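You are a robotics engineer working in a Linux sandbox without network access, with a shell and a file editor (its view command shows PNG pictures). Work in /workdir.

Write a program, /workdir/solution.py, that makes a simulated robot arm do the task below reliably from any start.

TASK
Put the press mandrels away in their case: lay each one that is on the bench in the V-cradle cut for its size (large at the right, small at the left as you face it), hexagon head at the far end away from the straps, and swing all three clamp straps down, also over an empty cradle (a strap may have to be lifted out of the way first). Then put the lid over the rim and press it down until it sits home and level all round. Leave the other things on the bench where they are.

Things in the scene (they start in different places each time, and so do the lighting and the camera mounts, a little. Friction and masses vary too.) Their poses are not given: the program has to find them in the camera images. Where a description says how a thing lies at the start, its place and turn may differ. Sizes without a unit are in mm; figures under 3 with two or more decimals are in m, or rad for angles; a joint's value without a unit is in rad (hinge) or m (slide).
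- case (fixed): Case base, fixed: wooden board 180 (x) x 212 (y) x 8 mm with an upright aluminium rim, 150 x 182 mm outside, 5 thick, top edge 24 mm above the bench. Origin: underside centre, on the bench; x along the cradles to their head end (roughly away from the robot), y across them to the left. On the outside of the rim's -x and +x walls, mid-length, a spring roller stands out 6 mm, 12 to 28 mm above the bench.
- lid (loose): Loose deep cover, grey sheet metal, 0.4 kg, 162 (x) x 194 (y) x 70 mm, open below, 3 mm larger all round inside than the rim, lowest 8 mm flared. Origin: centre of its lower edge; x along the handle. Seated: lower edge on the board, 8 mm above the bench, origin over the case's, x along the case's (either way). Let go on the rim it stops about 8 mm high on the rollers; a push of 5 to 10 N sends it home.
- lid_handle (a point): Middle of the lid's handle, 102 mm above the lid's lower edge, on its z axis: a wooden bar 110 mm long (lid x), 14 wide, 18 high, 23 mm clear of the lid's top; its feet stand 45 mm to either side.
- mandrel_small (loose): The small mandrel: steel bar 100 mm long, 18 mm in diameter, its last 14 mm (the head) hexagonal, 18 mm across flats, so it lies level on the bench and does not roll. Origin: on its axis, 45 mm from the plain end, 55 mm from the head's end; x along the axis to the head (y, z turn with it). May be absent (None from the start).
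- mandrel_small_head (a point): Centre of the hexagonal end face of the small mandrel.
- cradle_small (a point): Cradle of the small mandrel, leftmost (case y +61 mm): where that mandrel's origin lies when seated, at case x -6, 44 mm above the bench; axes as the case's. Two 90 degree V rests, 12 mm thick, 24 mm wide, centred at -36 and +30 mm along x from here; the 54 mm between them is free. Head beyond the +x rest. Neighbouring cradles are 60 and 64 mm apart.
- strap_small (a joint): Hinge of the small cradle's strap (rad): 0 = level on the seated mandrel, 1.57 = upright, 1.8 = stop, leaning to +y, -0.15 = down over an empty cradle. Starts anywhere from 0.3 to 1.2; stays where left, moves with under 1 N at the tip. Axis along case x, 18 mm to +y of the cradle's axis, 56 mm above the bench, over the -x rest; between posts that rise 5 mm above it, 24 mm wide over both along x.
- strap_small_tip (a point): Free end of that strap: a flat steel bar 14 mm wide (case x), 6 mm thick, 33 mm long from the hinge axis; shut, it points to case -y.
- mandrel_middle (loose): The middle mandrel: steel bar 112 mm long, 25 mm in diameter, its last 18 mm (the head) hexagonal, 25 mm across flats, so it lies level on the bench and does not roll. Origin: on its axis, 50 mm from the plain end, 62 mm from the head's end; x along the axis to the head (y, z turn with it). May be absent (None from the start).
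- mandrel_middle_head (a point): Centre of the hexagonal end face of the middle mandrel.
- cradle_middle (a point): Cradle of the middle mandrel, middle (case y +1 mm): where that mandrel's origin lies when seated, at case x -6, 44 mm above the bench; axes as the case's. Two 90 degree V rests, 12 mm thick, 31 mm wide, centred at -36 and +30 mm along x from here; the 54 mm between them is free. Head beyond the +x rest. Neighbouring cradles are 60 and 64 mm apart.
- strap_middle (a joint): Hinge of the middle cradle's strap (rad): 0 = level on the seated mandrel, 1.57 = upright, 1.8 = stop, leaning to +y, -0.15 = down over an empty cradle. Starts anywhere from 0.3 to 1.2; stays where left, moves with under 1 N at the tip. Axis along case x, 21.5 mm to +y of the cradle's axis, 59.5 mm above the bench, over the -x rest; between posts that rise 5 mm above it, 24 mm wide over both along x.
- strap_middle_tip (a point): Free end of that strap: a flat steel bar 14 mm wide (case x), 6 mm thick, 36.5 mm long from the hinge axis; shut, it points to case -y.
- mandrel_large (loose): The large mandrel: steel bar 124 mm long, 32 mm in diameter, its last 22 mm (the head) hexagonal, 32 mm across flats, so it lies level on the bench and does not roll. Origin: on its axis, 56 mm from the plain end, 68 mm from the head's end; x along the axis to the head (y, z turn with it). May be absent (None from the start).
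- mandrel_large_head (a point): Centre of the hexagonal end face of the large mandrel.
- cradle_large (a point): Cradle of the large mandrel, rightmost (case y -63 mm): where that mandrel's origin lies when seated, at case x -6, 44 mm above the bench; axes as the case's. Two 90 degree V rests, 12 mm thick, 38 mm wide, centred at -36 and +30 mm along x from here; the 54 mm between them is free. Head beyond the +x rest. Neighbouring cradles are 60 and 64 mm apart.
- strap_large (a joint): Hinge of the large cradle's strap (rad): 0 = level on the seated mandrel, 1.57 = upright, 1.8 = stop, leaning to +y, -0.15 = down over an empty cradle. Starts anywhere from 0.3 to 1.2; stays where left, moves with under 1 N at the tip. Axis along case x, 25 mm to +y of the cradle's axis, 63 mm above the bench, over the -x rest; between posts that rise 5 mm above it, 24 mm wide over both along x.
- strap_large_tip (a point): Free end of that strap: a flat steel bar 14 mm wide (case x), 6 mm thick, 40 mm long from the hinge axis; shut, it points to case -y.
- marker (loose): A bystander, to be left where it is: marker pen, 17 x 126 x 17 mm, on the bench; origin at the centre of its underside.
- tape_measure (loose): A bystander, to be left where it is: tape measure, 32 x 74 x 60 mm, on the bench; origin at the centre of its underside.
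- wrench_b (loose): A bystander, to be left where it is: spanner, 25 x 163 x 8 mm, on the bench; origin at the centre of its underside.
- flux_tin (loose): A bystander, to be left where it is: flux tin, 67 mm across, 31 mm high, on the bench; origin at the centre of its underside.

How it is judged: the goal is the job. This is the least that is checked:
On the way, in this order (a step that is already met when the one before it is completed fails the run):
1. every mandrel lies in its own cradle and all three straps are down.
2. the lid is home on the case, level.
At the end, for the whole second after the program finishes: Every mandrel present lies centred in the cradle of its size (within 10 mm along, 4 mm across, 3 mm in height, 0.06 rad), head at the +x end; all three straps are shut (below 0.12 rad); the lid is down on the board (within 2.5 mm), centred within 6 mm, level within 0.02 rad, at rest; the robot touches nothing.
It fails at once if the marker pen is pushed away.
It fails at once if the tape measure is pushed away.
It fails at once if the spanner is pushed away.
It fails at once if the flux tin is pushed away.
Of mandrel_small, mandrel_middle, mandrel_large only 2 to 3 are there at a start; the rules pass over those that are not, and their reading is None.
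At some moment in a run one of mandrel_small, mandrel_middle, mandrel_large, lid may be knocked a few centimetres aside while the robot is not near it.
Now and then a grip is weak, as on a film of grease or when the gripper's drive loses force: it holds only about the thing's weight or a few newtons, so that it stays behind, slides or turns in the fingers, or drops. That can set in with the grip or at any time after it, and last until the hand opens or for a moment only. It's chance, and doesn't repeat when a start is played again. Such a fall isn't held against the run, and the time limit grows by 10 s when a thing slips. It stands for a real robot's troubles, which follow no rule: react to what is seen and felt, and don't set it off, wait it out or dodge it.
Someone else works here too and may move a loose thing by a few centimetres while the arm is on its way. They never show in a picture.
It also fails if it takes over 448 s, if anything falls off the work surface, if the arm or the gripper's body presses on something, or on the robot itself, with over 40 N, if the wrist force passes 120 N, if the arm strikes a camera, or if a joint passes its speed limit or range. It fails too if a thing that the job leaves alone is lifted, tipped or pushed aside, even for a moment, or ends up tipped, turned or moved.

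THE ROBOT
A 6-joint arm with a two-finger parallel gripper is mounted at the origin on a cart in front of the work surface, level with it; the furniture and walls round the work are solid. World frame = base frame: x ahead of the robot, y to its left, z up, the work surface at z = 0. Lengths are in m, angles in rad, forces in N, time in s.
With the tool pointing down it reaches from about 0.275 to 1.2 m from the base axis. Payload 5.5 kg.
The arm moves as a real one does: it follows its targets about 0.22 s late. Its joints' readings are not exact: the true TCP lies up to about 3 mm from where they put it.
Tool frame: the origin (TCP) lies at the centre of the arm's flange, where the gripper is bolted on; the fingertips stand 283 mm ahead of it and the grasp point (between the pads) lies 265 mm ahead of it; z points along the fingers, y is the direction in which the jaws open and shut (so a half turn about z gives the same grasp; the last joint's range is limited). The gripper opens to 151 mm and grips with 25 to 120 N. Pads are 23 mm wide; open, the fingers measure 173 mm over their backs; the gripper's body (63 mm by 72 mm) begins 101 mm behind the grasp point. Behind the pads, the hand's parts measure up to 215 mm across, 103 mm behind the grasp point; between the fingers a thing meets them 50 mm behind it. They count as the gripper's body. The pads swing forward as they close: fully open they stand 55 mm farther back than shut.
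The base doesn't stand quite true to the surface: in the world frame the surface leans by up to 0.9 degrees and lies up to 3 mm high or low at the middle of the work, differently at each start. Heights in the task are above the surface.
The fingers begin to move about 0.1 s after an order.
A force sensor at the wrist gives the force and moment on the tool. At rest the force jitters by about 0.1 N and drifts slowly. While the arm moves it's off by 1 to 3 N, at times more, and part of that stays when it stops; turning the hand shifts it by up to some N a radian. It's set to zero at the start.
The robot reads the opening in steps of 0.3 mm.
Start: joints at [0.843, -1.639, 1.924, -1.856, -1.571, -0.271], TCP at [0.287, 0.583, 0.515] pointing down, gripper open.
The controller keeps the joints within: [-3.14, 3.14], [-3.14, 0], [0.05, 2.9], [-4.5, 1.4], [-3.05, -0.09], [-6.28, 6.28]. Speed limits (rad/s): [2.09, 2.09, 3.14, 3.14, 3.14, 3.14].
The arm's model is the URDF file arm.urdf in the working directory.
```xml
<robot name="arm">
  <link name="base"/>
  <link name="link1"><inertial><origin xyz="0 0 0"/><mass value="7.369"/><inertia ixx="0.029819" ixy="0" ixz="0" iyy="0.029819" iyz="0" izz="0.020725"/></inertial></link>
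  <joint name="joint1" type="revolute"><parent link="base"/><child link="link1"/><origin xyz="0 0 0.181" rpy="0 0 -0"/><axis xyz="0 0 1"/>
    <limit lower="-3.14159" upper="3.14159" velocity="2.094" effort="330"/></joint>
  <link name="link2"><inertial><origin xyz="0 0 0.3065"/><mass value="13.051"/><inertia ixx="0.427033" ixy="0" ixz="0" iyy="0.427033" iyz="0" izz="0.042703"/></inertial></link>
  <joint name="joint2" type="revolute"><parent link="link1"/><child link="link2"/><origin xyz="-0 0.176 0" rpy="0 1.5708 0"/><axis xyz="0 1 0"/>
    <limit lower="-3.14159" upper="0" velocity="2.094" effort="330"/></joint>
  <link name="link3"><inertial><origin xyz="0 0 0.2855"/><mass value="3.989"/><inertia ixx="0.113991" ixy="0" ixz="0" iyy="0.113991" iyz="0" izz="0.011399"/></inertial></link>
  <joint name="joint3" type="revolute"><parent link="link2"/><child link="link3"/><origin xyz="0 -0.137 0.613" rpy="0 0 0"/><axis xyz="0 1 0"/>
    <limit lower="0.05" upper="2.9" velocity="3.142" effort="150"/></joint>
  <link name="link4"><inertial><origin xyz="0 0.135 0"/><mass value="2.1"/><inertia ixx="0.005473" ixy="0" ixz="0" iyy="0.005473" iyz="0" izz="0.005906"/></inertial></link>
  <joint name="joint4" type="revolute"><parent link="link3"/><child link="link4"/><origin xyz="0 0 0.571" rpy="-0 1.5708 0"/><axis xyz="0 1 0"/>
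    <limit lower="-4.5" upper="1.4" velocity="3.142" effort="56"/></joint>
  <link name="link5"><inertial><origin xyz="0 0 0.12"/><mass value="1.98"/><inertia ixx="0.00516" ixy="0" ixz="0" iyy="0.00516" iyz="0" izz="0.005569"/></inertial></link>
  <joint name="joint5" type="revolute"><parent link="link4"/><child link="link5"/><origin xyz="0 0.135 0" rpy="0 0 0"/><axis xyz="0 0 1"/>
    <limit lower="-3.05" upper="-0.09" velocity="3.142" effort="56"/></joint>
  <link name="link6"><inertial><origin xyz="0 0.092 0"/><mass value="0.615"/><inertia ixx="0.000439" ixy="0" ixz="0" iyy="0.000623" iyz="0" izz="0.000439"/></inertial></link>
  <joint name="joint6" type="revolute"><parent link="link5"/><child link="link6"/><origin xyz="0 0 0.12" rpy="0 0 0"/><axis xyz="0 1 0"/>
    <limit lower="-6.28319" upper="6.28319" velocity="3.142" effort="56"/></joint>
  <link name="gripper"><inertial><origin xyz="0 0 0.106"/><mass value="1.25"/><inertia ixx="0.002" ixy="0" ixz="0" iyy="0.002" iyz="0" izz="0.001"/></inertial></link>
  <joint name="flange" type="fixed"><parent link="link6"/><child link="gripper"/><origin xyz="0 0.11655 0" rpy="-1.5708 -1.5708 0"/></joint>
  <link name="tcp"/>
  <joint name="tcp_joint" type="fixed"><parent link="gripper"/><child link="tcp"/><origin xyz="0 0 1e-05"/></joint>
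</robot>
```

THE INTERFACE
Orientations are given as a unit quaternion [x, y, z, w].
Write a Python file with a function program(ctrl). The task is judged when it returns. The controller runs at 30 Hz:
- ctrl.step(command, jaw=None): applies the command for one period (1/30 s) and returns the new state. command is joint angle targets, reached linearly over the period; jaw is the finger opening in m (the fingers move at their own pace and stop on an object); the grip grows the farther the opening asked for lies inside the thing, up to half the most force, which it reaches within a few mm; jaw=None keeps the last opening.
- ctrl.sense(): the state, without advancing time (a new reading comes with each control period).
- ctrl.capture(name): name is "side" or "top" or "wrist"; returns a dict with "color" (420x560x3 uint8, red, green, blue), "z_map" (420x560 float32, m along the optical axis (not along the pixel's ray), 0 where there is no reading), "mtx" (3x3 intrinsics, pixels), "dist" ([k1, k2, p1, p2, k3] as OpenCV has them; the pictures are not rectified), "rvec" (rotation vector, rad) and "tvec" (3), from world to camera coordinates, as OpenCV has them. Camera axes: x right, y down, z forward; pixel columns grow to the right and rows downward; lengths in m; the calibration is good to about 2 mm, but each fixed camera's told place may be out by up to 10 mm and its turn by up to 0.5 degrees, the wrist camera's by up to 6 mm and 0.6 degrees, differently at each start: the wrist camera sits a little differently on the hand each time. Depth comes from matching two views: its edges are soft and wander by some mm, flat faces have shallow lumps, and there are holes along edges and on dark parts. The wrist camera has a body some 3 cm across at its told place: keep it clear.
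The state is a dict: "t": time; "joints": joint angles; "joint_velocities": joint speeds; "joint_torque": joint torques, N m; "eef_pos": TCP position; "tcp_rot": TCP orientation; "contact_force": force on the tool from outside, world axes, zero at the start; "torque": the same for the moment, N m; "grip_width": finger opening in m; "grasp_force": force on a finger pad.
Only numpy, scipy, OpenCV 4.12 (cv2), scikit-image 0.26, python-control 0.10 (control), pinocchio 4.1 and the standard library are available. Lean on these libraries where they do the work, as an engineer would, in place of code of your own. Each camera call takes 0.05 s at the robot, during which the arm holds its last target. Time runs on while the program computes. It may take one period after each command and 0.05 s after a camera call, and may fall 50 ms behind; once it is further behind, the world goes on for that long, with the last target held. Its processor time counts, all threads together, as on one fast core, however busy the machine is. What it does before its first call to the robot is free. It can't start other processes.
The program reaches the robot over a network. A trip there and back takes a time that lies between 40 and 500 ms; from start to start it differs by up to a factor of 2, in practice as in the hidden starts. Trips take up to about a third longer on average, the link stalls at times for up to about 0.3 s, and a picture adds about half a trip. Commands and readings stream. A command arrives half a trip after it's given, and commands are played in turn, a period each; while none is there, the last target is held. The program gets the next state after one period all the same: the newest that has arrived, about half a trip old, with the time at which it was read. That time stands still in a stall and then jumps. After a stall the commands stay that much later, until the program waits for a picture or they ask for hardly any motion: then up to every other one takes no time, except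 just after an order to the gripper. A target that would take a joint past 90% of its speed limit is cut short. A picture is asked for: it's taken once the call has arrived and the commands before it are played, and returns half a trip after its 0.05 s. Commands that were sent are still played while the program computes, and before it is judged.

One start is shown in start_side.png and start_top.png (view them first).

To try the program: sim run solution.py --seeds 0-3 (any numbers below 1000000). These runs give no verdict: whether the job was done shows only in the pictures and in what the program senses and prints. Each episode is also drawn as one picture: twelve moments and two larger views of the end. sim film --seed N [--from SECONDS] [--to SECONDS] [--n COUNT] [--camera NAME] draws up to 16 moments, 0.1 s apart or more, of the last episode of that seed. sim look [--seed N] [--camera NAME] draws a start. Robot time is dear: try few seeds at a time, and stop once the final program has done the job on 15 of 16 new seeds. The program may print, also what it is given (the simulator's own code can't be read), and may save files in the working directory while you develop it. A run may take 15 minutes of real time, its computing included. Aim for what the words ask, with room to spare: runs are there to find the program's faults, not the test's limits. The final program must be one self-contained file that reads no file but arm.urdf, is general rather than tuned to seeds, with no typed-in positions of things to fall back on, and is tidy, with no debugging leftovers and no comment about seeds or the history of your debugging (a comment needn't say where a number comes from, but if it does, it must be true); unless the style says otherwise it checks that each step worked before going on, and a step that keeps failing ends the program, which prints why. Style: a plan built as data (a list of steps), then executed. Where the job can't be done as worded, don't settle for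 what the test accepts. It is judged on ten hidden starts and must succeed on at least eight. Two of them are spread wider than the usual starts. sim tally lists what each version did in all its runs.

View /workdir/start_side.png

View /workdir/start_top.png

```bash
cd /workdir; ls -la; sim --help; sim run --help; sim look --help; sim film --help; nproc; python3 -V
```

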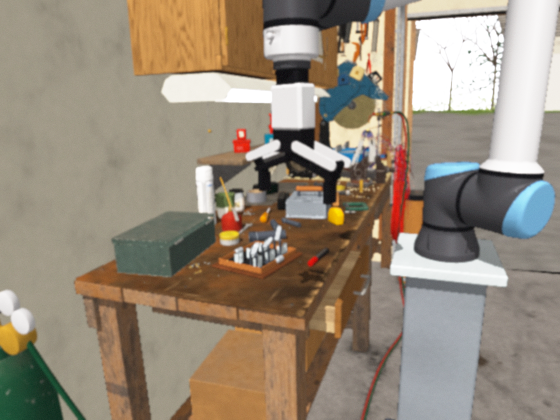

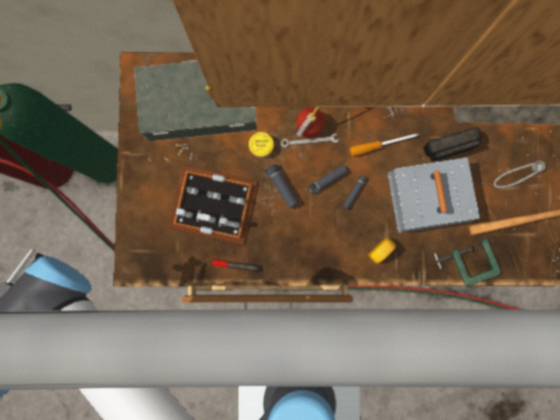

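```text
total 672
drwxr-xr-x  3 agent agent   4096 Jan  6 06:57 .
drwxr-xr-x 23 root  root    4096 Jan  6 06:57 ..
-rw-r--r--  1 agent agent   2861 Jan  1  1970 arm.urdf
drwxr-xr-x  2 agent agent   4096 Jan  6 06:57 pics
-rw-r--r--  1 agent agent 343825 Jan  1  1970 start_side.png
-rw-r--r--  1 agent agent 325094 Jan  1  1970 start_top.png
usage: sim [-h] {run,look,film,tally} ...

positional arguments:
  {run,look,film,tally}

options:
  -h, --help            show this help message and exit
usage: sim run [-h] [--seeds SEEDS] [--film] program

positional arguments:
  program

options:
  -h, --help     show this help message and exit
  --seeds SEEDS
  --film
usage: sim look [-h] [--seed SEED] [--camera CAMERA]

options:
  -h, --help       show this help message and exit
  --seed SEED
  --camera CAMERA
usage: sim film [-h] [--seed SEED] [--from START] [--to STOP] [--n N]
                [--camera CAMERA]

options:
  -h, --help       show this help message and exit
  --seed SEED
  --from START
  --to STOP
  --n N
  --camera CAMERA
4
Python 3.13.15
```

```bash
cd /workdir; for s in 0 1 2 3 4 5; do sim look --seed $s --camera top; done; sim look --seed 0 --camera wrist; sim look --seed 0; ls pics; sim tally
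```

```text
picture: /workdir/pics/look_1.png
picture: /workdir/pics/look_2.png
picture: /workdir/pics/look_3.png
picture: /workdir/pics/look_4.png
picture: /workdir/pics/look_5.png
picture: /workdir/pics/look_6.png
picture: /workdir/pics/look_7.png
picture: /workdir/pics/look_8.png
look_1.png
look_2.png
look_3.png
look_4.png
look_5.png
look_6.png
look_7.png
look_8.png
no runs yet
```

```bash
cd /workdir; python3 -c "
import cv2,numpy as np
ims=[cv2.imread(f'pics/look_{i}.png') for i in range(1,9)]
print([i.shape for i in ims])
cv2.imwrite('/tmp/a.png',np.vstack([np.hstack(ims[:3]),np.hstack(ims[3:6])]))
"
```

View /tmp/a.png

View /workdir/pics/look_7.png

View /workdir/pics/look_8.png

```text
[(420, 560, 3), (420, 560, 3), (420, 560, 3), (420, 560, 3), (420, 560, 3), (420, 560, 3), (420, 560, 3), (420, 560, 3)]
```

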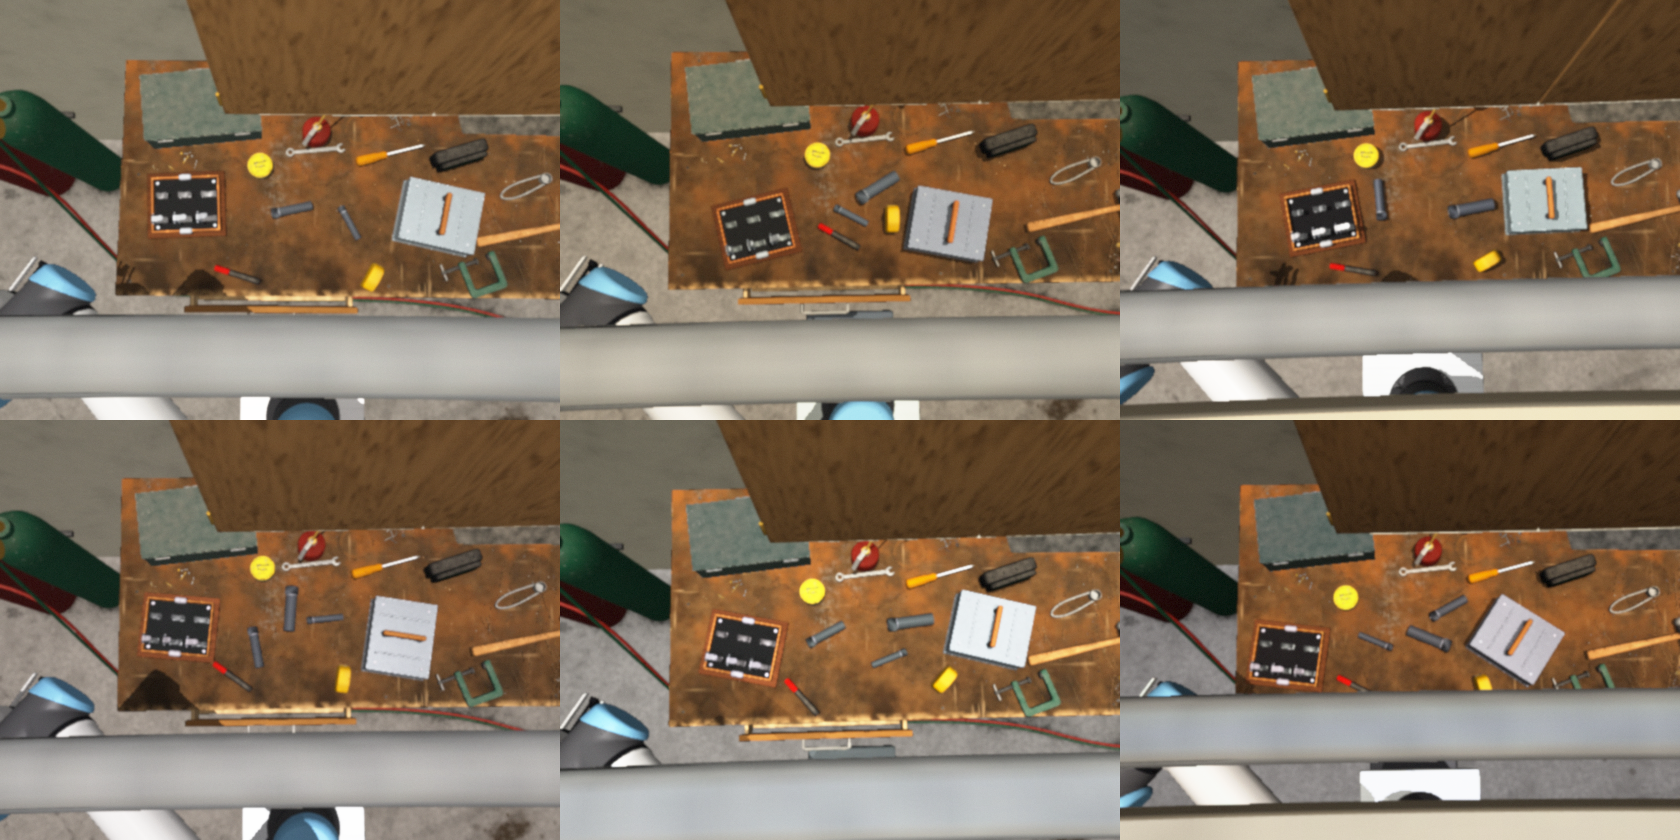

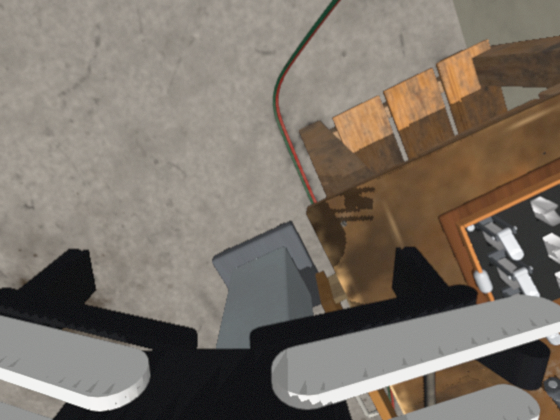

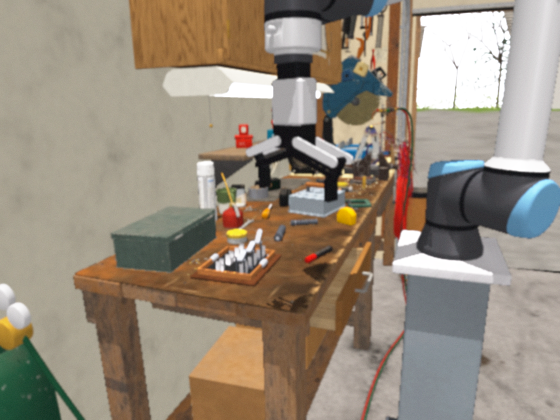

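```bash
mkdir -p /workdir/dev /workdir/data; cd /workdir; cat > dev/p0.py <<'E'
import numpy as np, pickle, time
def program(ctrl):
    s=ctrl.sense(); print(s)
    out={'s':s}
    for n in ['top','side','wrist']:
        c=ctrl.capture(n); out[n]=c; print(n,c['mtx'],c['dist'],c['rvec'],c['tvec'],ctrl.sense()['t'])
    for i in range(10):
        s=ctrl.step(out['s']['joints']); print(s['t'],s['joints'])
    pickle.dump(out,open('data/p0.pkl','wb'))
E
time sim run dev/p0.py --seeds 0; ls data pics
```

```text
seed 0: ran (3.63 s)
  peaks (forces smoothed over 0.04 s; joint_speed as a share of its limit): {'wrist_N': 0.05, 'joint_speed': 0.0}
  printed:
    {'t': 0.0, 'joints': array([ 0.84299854, -1.63870051,  1.92420276, -1.85629949, -1.5708003 ,
           -0.27100374]), 'joint_velocities': array([ 0.00035265, -0.00047258, -0.00211595,  0.00083904, -0.00175024,
            0.00027564]), 'joint_torque': array([-7.46891958e-03, -4.09202874e+01, -4.70537747e+01, -4.54485972e+00,
           -3.22353580e-02,  1.69161418e-02]), 'eef_pos': array([0.28671174, 0.58336528, 0.51520928]), 'tcp_rot': array([8.48844252e-01, 5.28643014e-01, 9.95263112e-07, 1.77896569e-06]), 'contact_force': array([0., 0., 0.]), 'torque': array([-7.98158269e-05, -1.12303418e-03,  6.79335057e-04]), 'grasp_force': 0.0, 'grip_width': 0.150699}
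    top [[540.52481316   0.         281.71742992]
     [  0.         540.52481316 208.792448  ]
     [  0.           0.           1.        ]] [0.05984726 0.         0.         0.         0.        ] [ 2.15191282 -2.15326761  0.12975157] [0.05632018 0.53705917 1.41194073] 0.4167
    side [[404.42128735   0.         286.41383919]
     [  0.         404.42128735 208.85136431]
     [  0.           0.           1.        ]] [-0.04317676  0.          0.          0.          0.        ] [ 0.39527809 -2.29898585  1.75153232] [0.4897606  0.11223948 1.21162262] 1.0417
    wrist [[370.50139457   0.         280.38904922]
     [  0.         370.50139457 204.94168743]
     [  0.           0.           1.        ]] [-0.00398381  0.          0.          0.          0.        ] [-2.74810062  0.63965517  0.10604606] [-0.01971149  0.55246221  0.66784863] 1.6417
    1.675 [ 0.84300077 -1.63870094  1.92419858 -1.85630046 -1.57080066 -0.27100218]
    1.7083 [ 0.84299888 -1.63869601  1.92419636 -1.85630042 -1.57080073 -0.27099876]
    1.7167 [ 0.84300022 -1.63869703  1.92419926 -1.85629763 -1.57080086 -0.27100068]
    1.7417 [ 0.8430005  -1.63869888  1.92419873 -1.85630131 -1.57080232 -0.27099808]
    1.775 [ 0.84299836 -1.63870065  1.92420034 -1.8562992  -1.57080214 -0.27100148]
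    1.825 [ 0.84300076 -1.63869994  1.92419979 -1.85630275 -1.57080042 -0.2710013 ]
    1.8667 [ 0.84300099 -1.63869515  1.92420052 -1.85629885 -1.57080029 -0.27100316]
    1.9 [ 0.84300287 -1.63870059  1.92420079 -1.85629956 -1.57080098 -0.27099824]
    1.925 [ 0.8429991  -1.6387009   1.92420194 -1.85630224 -1.57079857 -0.27100046]
    1.9583 [ 0.84299894 -1.63869857  1.92419983 -1.85630018 -1.57079926 -0.27100145]
seed 0 drawn, picture: /workdir/pics/film_1_0.png
1 run
data:
p0.pkl

pics:
film_1_0.png
look_1.png
look_2.png
look_3.png
look_4.png
look_5.png
look_6.png
look_7.png
look_8.png

real	0m14.081s
user	0m0.031s
sys	0m0.004s
```

```bash
cd /workdir; cat > dev/v0.py <<'E'
import numpy as np, pickle, cv2
from scipy.spatial.transform import Rotation as Rot
np.set_printoptions(precision=4,suppress=True)
d=pickle.load(open('data/p0.pkl','rb'))
def cloud(c):
    h,w=c['z_map'].shape
    uv=np.stack(np.meshgrid(np.arange(w),np.arange(h)),-1).reshape(-1,1,2).astype(float)
    n=cv2.undistortPoints(uv,c['mtx'],c['dist']).reshape(h,w,2)
    P=np.dstack([n,np.ones((h,w))])*c['z_map'][...,None]
    R=cv2.Rodrigues(c['rvec'])[0]
    return (P-c['tvec'])@R
for n in ['top','side','wrist']:
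    c=d[n];R=cv2.Rodrigues(c['rvec'])[0];print(n,-R.T@c['tvec'],R.T)
s=d['s'];Rt=Rot.from_quat(s['tcp_rot']).as_matrix()
print('tool',Rt); print('cam in tool',Rt.T@(-R.T@c['tvec']-s['eef_pos']),Rt.T@R.T)
ims=[]
for n in ['top','wrist']:
    P=cloud(d[n]); z=P[...,2]
    im=cv2.applyColorMap(np.clip((z+0.02)/0.12*255,0,255).astype(np.uint8),cv2.COLORMAP_TURBO); im[d[n]['z_map']==0]=0
    ims.append(np.hstack([d[n]['color'][...,::-1],im]))
cv2.imwrite('/tmp/a.png',cv2.resize(np.vstack(ims),None,fx=1.6,fy=1.6))
# ortho top & side maps of all
pts=[];col=[]
for n in ['top','side']:
    P=cloud(d[n]);m=d[n]['z_map']>0;pts.append(P[m]);col.append(d[n]['color'][m])
pts=np.vstack(pts);col=np.vstack(col)
im=np.full((900,1800,3),255,np.uint8)
m=(np.abs(pts[:,1])<0.8)
u=((pts[:,0]+0.3)*500).astype(int);v=((1.4-pts[:,2])*500).astype(int);k=m&(u>=0)&(u<900)&(v>=0)&(v<900);im[v[k],u[k]]=col[k][:,::-1]
u=((0.9-pts[:,1])*500).astype(int);v=((1.5-pts[:,0])*500).astype(int);k=(pts[:,2]>-.05)&(u>=0)&(u<900)&(v>=0)&(v<900);im[v[k],u[k]+900]=col[k][:,::-1]
for t in np.arange(-.2,1.5,.1):
    cv2.putText(im,f'{t:.1f}',(int((t+.3)*500)-10,890),0,.4,(0,0,255));cv2.putText(im,f'{t:.1f}',(0,int((1.4-t)*500)+4),0,.4,(0,0,255));cv2.putText(im,f'{t:.1f}',(900,int((1.5-t)*500)+4),0,.4,(0,0,255))
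for t in np.arange(-.8,.9,.1): cv2.putText(im,f'{t:.1f}',(900+int((.9-t)*500)-10,890),0,.4,(0,0,255))
cv2.imwrite('/tmp/b.png',im)
P=cloud(d['wrist']);m=(d['wrist']['z_map']>0)&(d['wrist']['z_map']<.35);print(d['wrist']['z_map'][m].min() if m.any() else None, m.sum())
E
python3 dev/v0.py
```

View /tmp/a.png

View /tmp/b.png

View /workdir/pics/film_1_0.png

```text
top [0.3537 0.0463 1.469 ] [[-0.0002 -0.9919  0.1268]
 [-1.      0.0011  0.0067]
 [-0.0067 -0.1268 -0.9919]]
side [0.0611 1.2363 0.434 ] [[-0.9386 -0.0772  0.3361]
 [-0.3446  0.2517 -0.9044]
 [-0.0148 -0.9647 -0.2629]]
wrist [0.3436 0.6529 0.4552] [[ 0.8972 -0.4182 -0.1421]
 [-0.4417 -0.8498 -0.2878]
 [-0.0004  0.3209 -0.9471]]
tool [[ 0.4411  0.8975  0.    ]
 [ 0.8975 -0.4411 -0.    ]
 [-0.      0.     -1.    ]]
cam in tool [0.0875 0.0204 0.06  ] [[-0.0007 -0.9471 -0.3209]
 [ 1.     -0.0005 -0.0006]
 [ 0.0004 -0.3209  0.9471]]
0.08202904 53663
```

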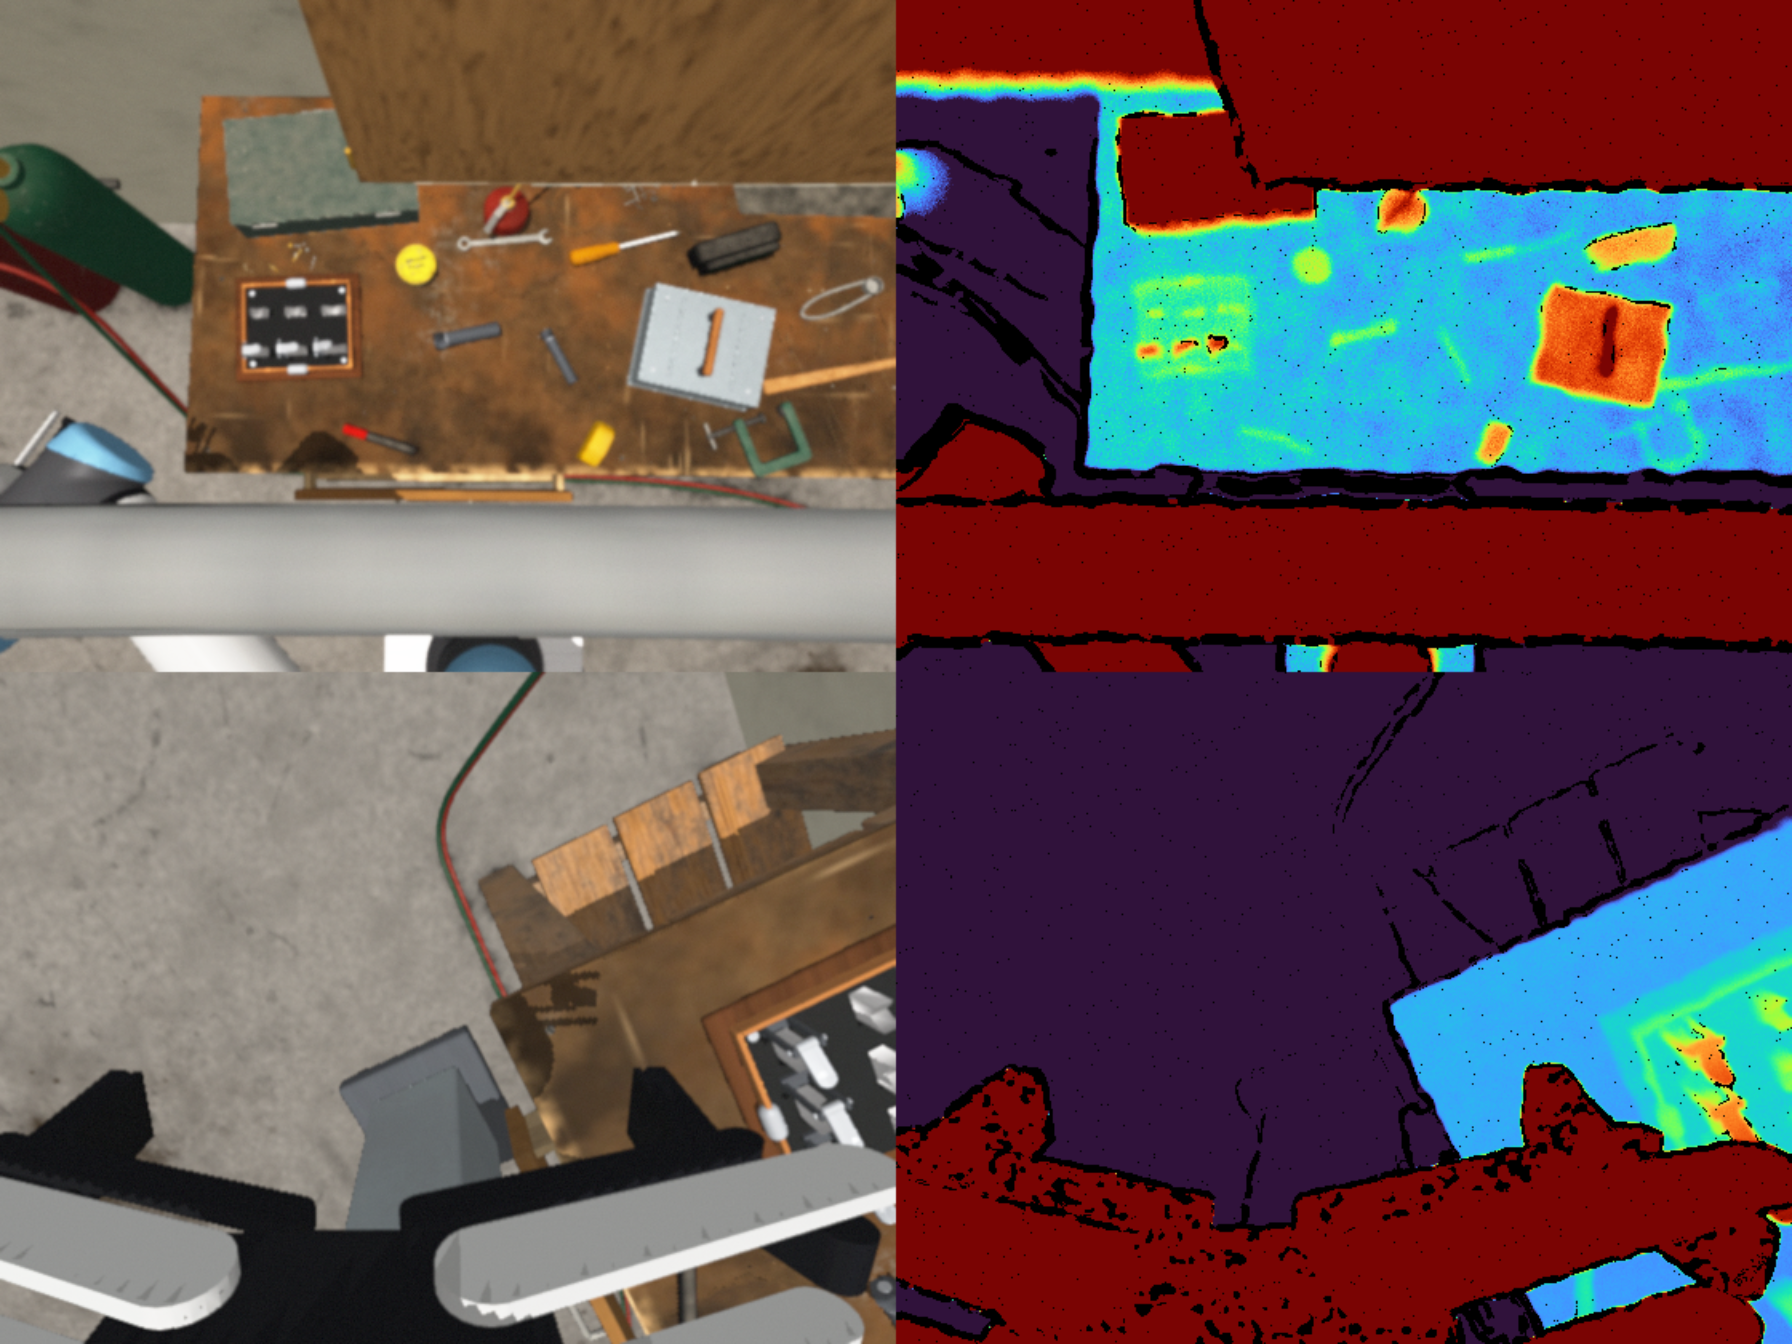

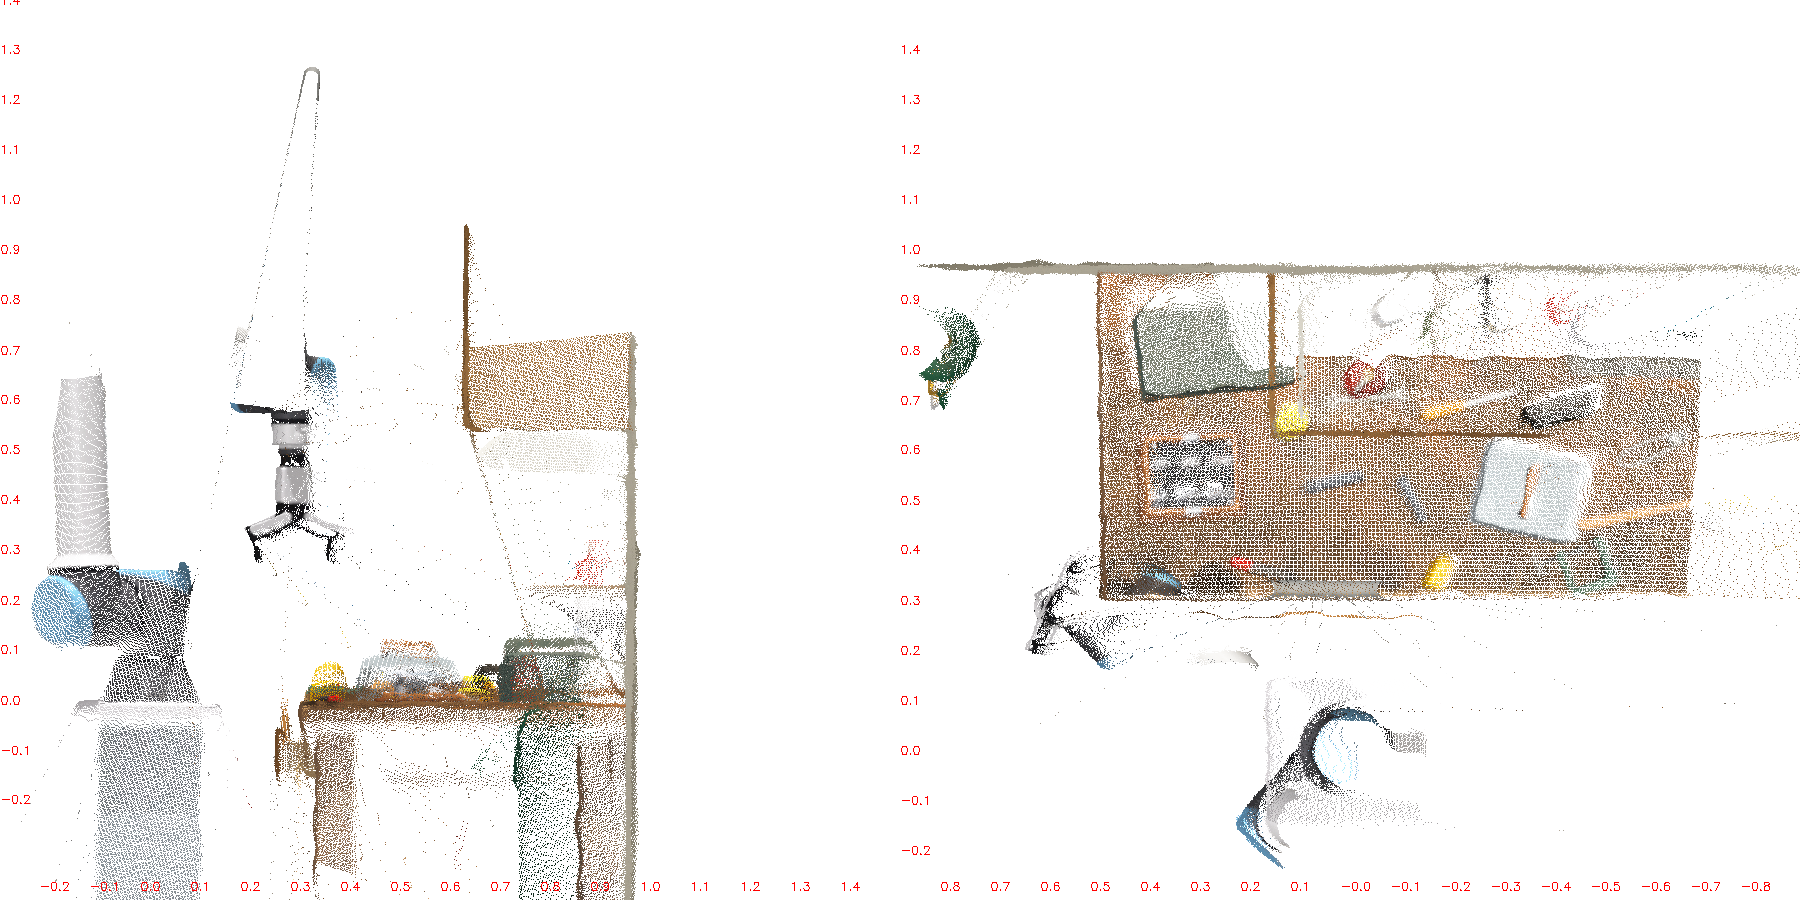

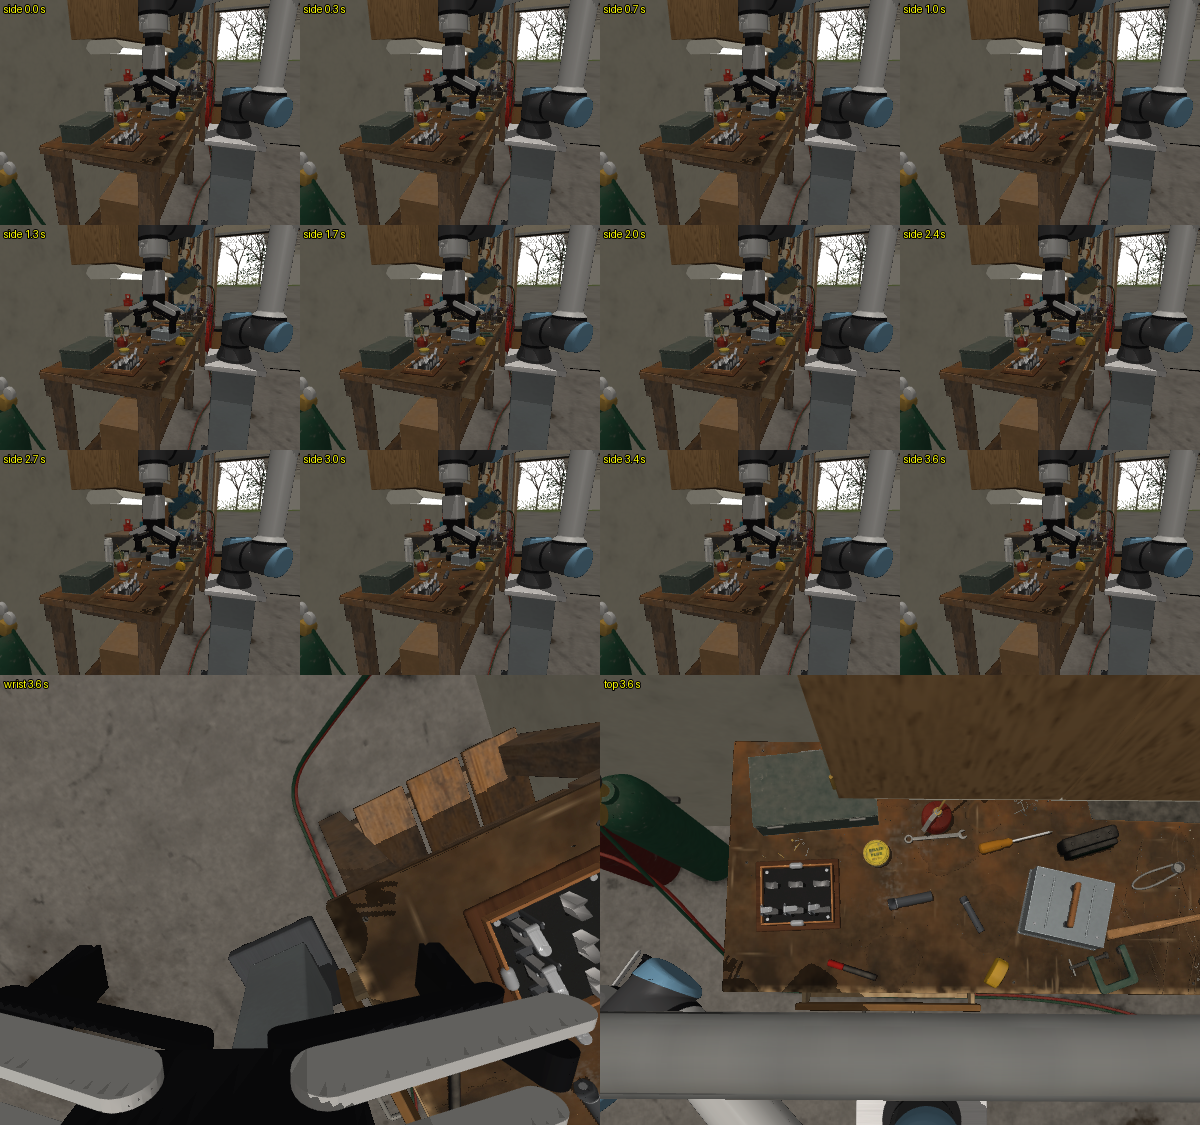

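```bash
cd /workdir; for s in $(seq 6 25); do sim look --seed $s --camera top >/dev/null; done; python3 -c "
import cv2,numpy as np
ims=[cv2.imread(f'pics/look_{i}.png')[60:330,90:560] for i in range(9,29)]
cv2.imwrite('/tmp/a.png',np.vstack([np.hstack(ims[i:i+4]) for i in range(0,20,4)]))
"
cat > dev/base.py <<'E'
import numpy as np, pickle, time, cv2, pinocchio as pin
from scipy.spatial.transform import Rotation as Rot
np.set_printoptions(precision=4,suppress=True,linewidth=160)
M=pin.buildModelFromUrdf('arm.urdf');D=M.createData();F=M.getFrameId('tcp')
def fk(q):
    pin.framesForwardKinematics(M,D,np.asarray(q,float));return D.oMf[F].copy()
def ik(T,q):
    q=q.copy()
    for _ in range(20):
        e=pin.log6(fk(q).actInv(T)).vector
        if np.abs(e).max()<1e-7:break
        q+=np.linalg.solve(pin.computeFrameJacobian(M,D,q,F),e)
    return q
def down(yaw): c,s=np.cos(yaw),np.sin(yaw);return np.array([[c,s,0],[s,-c,0],[0,0,-1.]])
class A:
    def __init__(s,c):
        s.c=c;s.s=c.sense();s.q=s.s['joints'].copy();T=fk(s.q);s.p=T.translation.copy();s.yaw=np.arctan2(T.rotation[1,0],T.rotation[0,0]);s.log=[];s.shots=[];s.j=None
    def step(s,jaw=None):
        if jaw is not None:s.j=jaw
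        s.s=s.c.step(s.q,jaw);s.log.append((s.q.copy(),s.j,s.s))
    def go(s,p,yaw=None,v=.3,settle=True):
        p=np.array(p,float);yaw=s.yaw if yaw is None else yaw
        d=np.linalg.norm(p-s.p);n=int(30*max(1.9*d/v,1.9*abs(yaw-s.yaw)/1.8,.3))
        for i in range(1,n+1):
            u=i/n;u=u**3*(10-15*u+6*u*u)
            s.q=ik(pin.SE3(down(s.yaw+u*(yaw-s.yaw)),s.p+u*(p-s.p)),s.q);s.step()
        s.p=p;s.yaw=yaw
        if settle:
            for i in range(60):
                s.step()
                if np.abs(s.s['joints']-s.q).max()<2e-4:break
    def wait(s,t,jaw=None):
        for i in range(int(t*30)):s.step(jaw)
    def shot(s,tag,name='wrist'):
        c=s.c.capture(name);s.step();s.shots.append((tag,name,c,s.s,s.q.copy()))
    def save(s,f):pickle.dump((s.shots,s.log),open(f,'wb'))
E
cat dev/base.py > dev/p1.py; cat >> dev/p1.py <<'E'
def program(ctrl):
    a=A(ctrl)
    a.shot('start','top');a.shot('start','side')
    C=np.array([.54,.32])
    for yaw,z in [(np.pi/2,.42),(0,.42),(-np.pi/2,.42),(-np.pi,.42),(-np.pi,.37),(0,.37)]:
        a.go([*(C-.02*np.array([np.cos(yaw),np.sin(yaw)])),z],yaw);a.shot('case')
    a.go([.45,.32,.45],0)
    for j in [.1,.06,.04,.02,0]:
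        a.wait(1.5,j);a.shot('jaw')
    a.shot('jaw','side')
    a.go([.45,.32,.45],np.pi/2);a.shot('jaw','side')
    a.wait(.1,.15)
    a.go([.5,.04,.42],0);a.shot('mand')
    a.go([.5,.04,.35],0);a.shot('mand')
    a.go([.48,-.11,.35],0);a.shot('mand')
    a.go([.48,-.11,.45],0)
    a.go([.48,-.35,.45],0);a.shot('lid');a.shot('lid','side');a.shot('lid','top')
    a.save('data/p1.pkl')
E
time sim run dev/p1.py --seeds 0
```

View /tmp/a.png

```text
seed 0: ran (54.35 s, 0.07 s of it while the program computed)
  peaks (forces smoothed over 0.04 s; joint_speed as a share of its limit): {'wrist_N': 2.14, 'joint_speed': 0.56}; upsets: ['mandrel_small knocked at 49.8 s']
seed 0 drawn, picture: /workdir/pics/film_2_0.png
1 run

real	1m24.469s
user	0m0.021s
sys	0m0.017s
```

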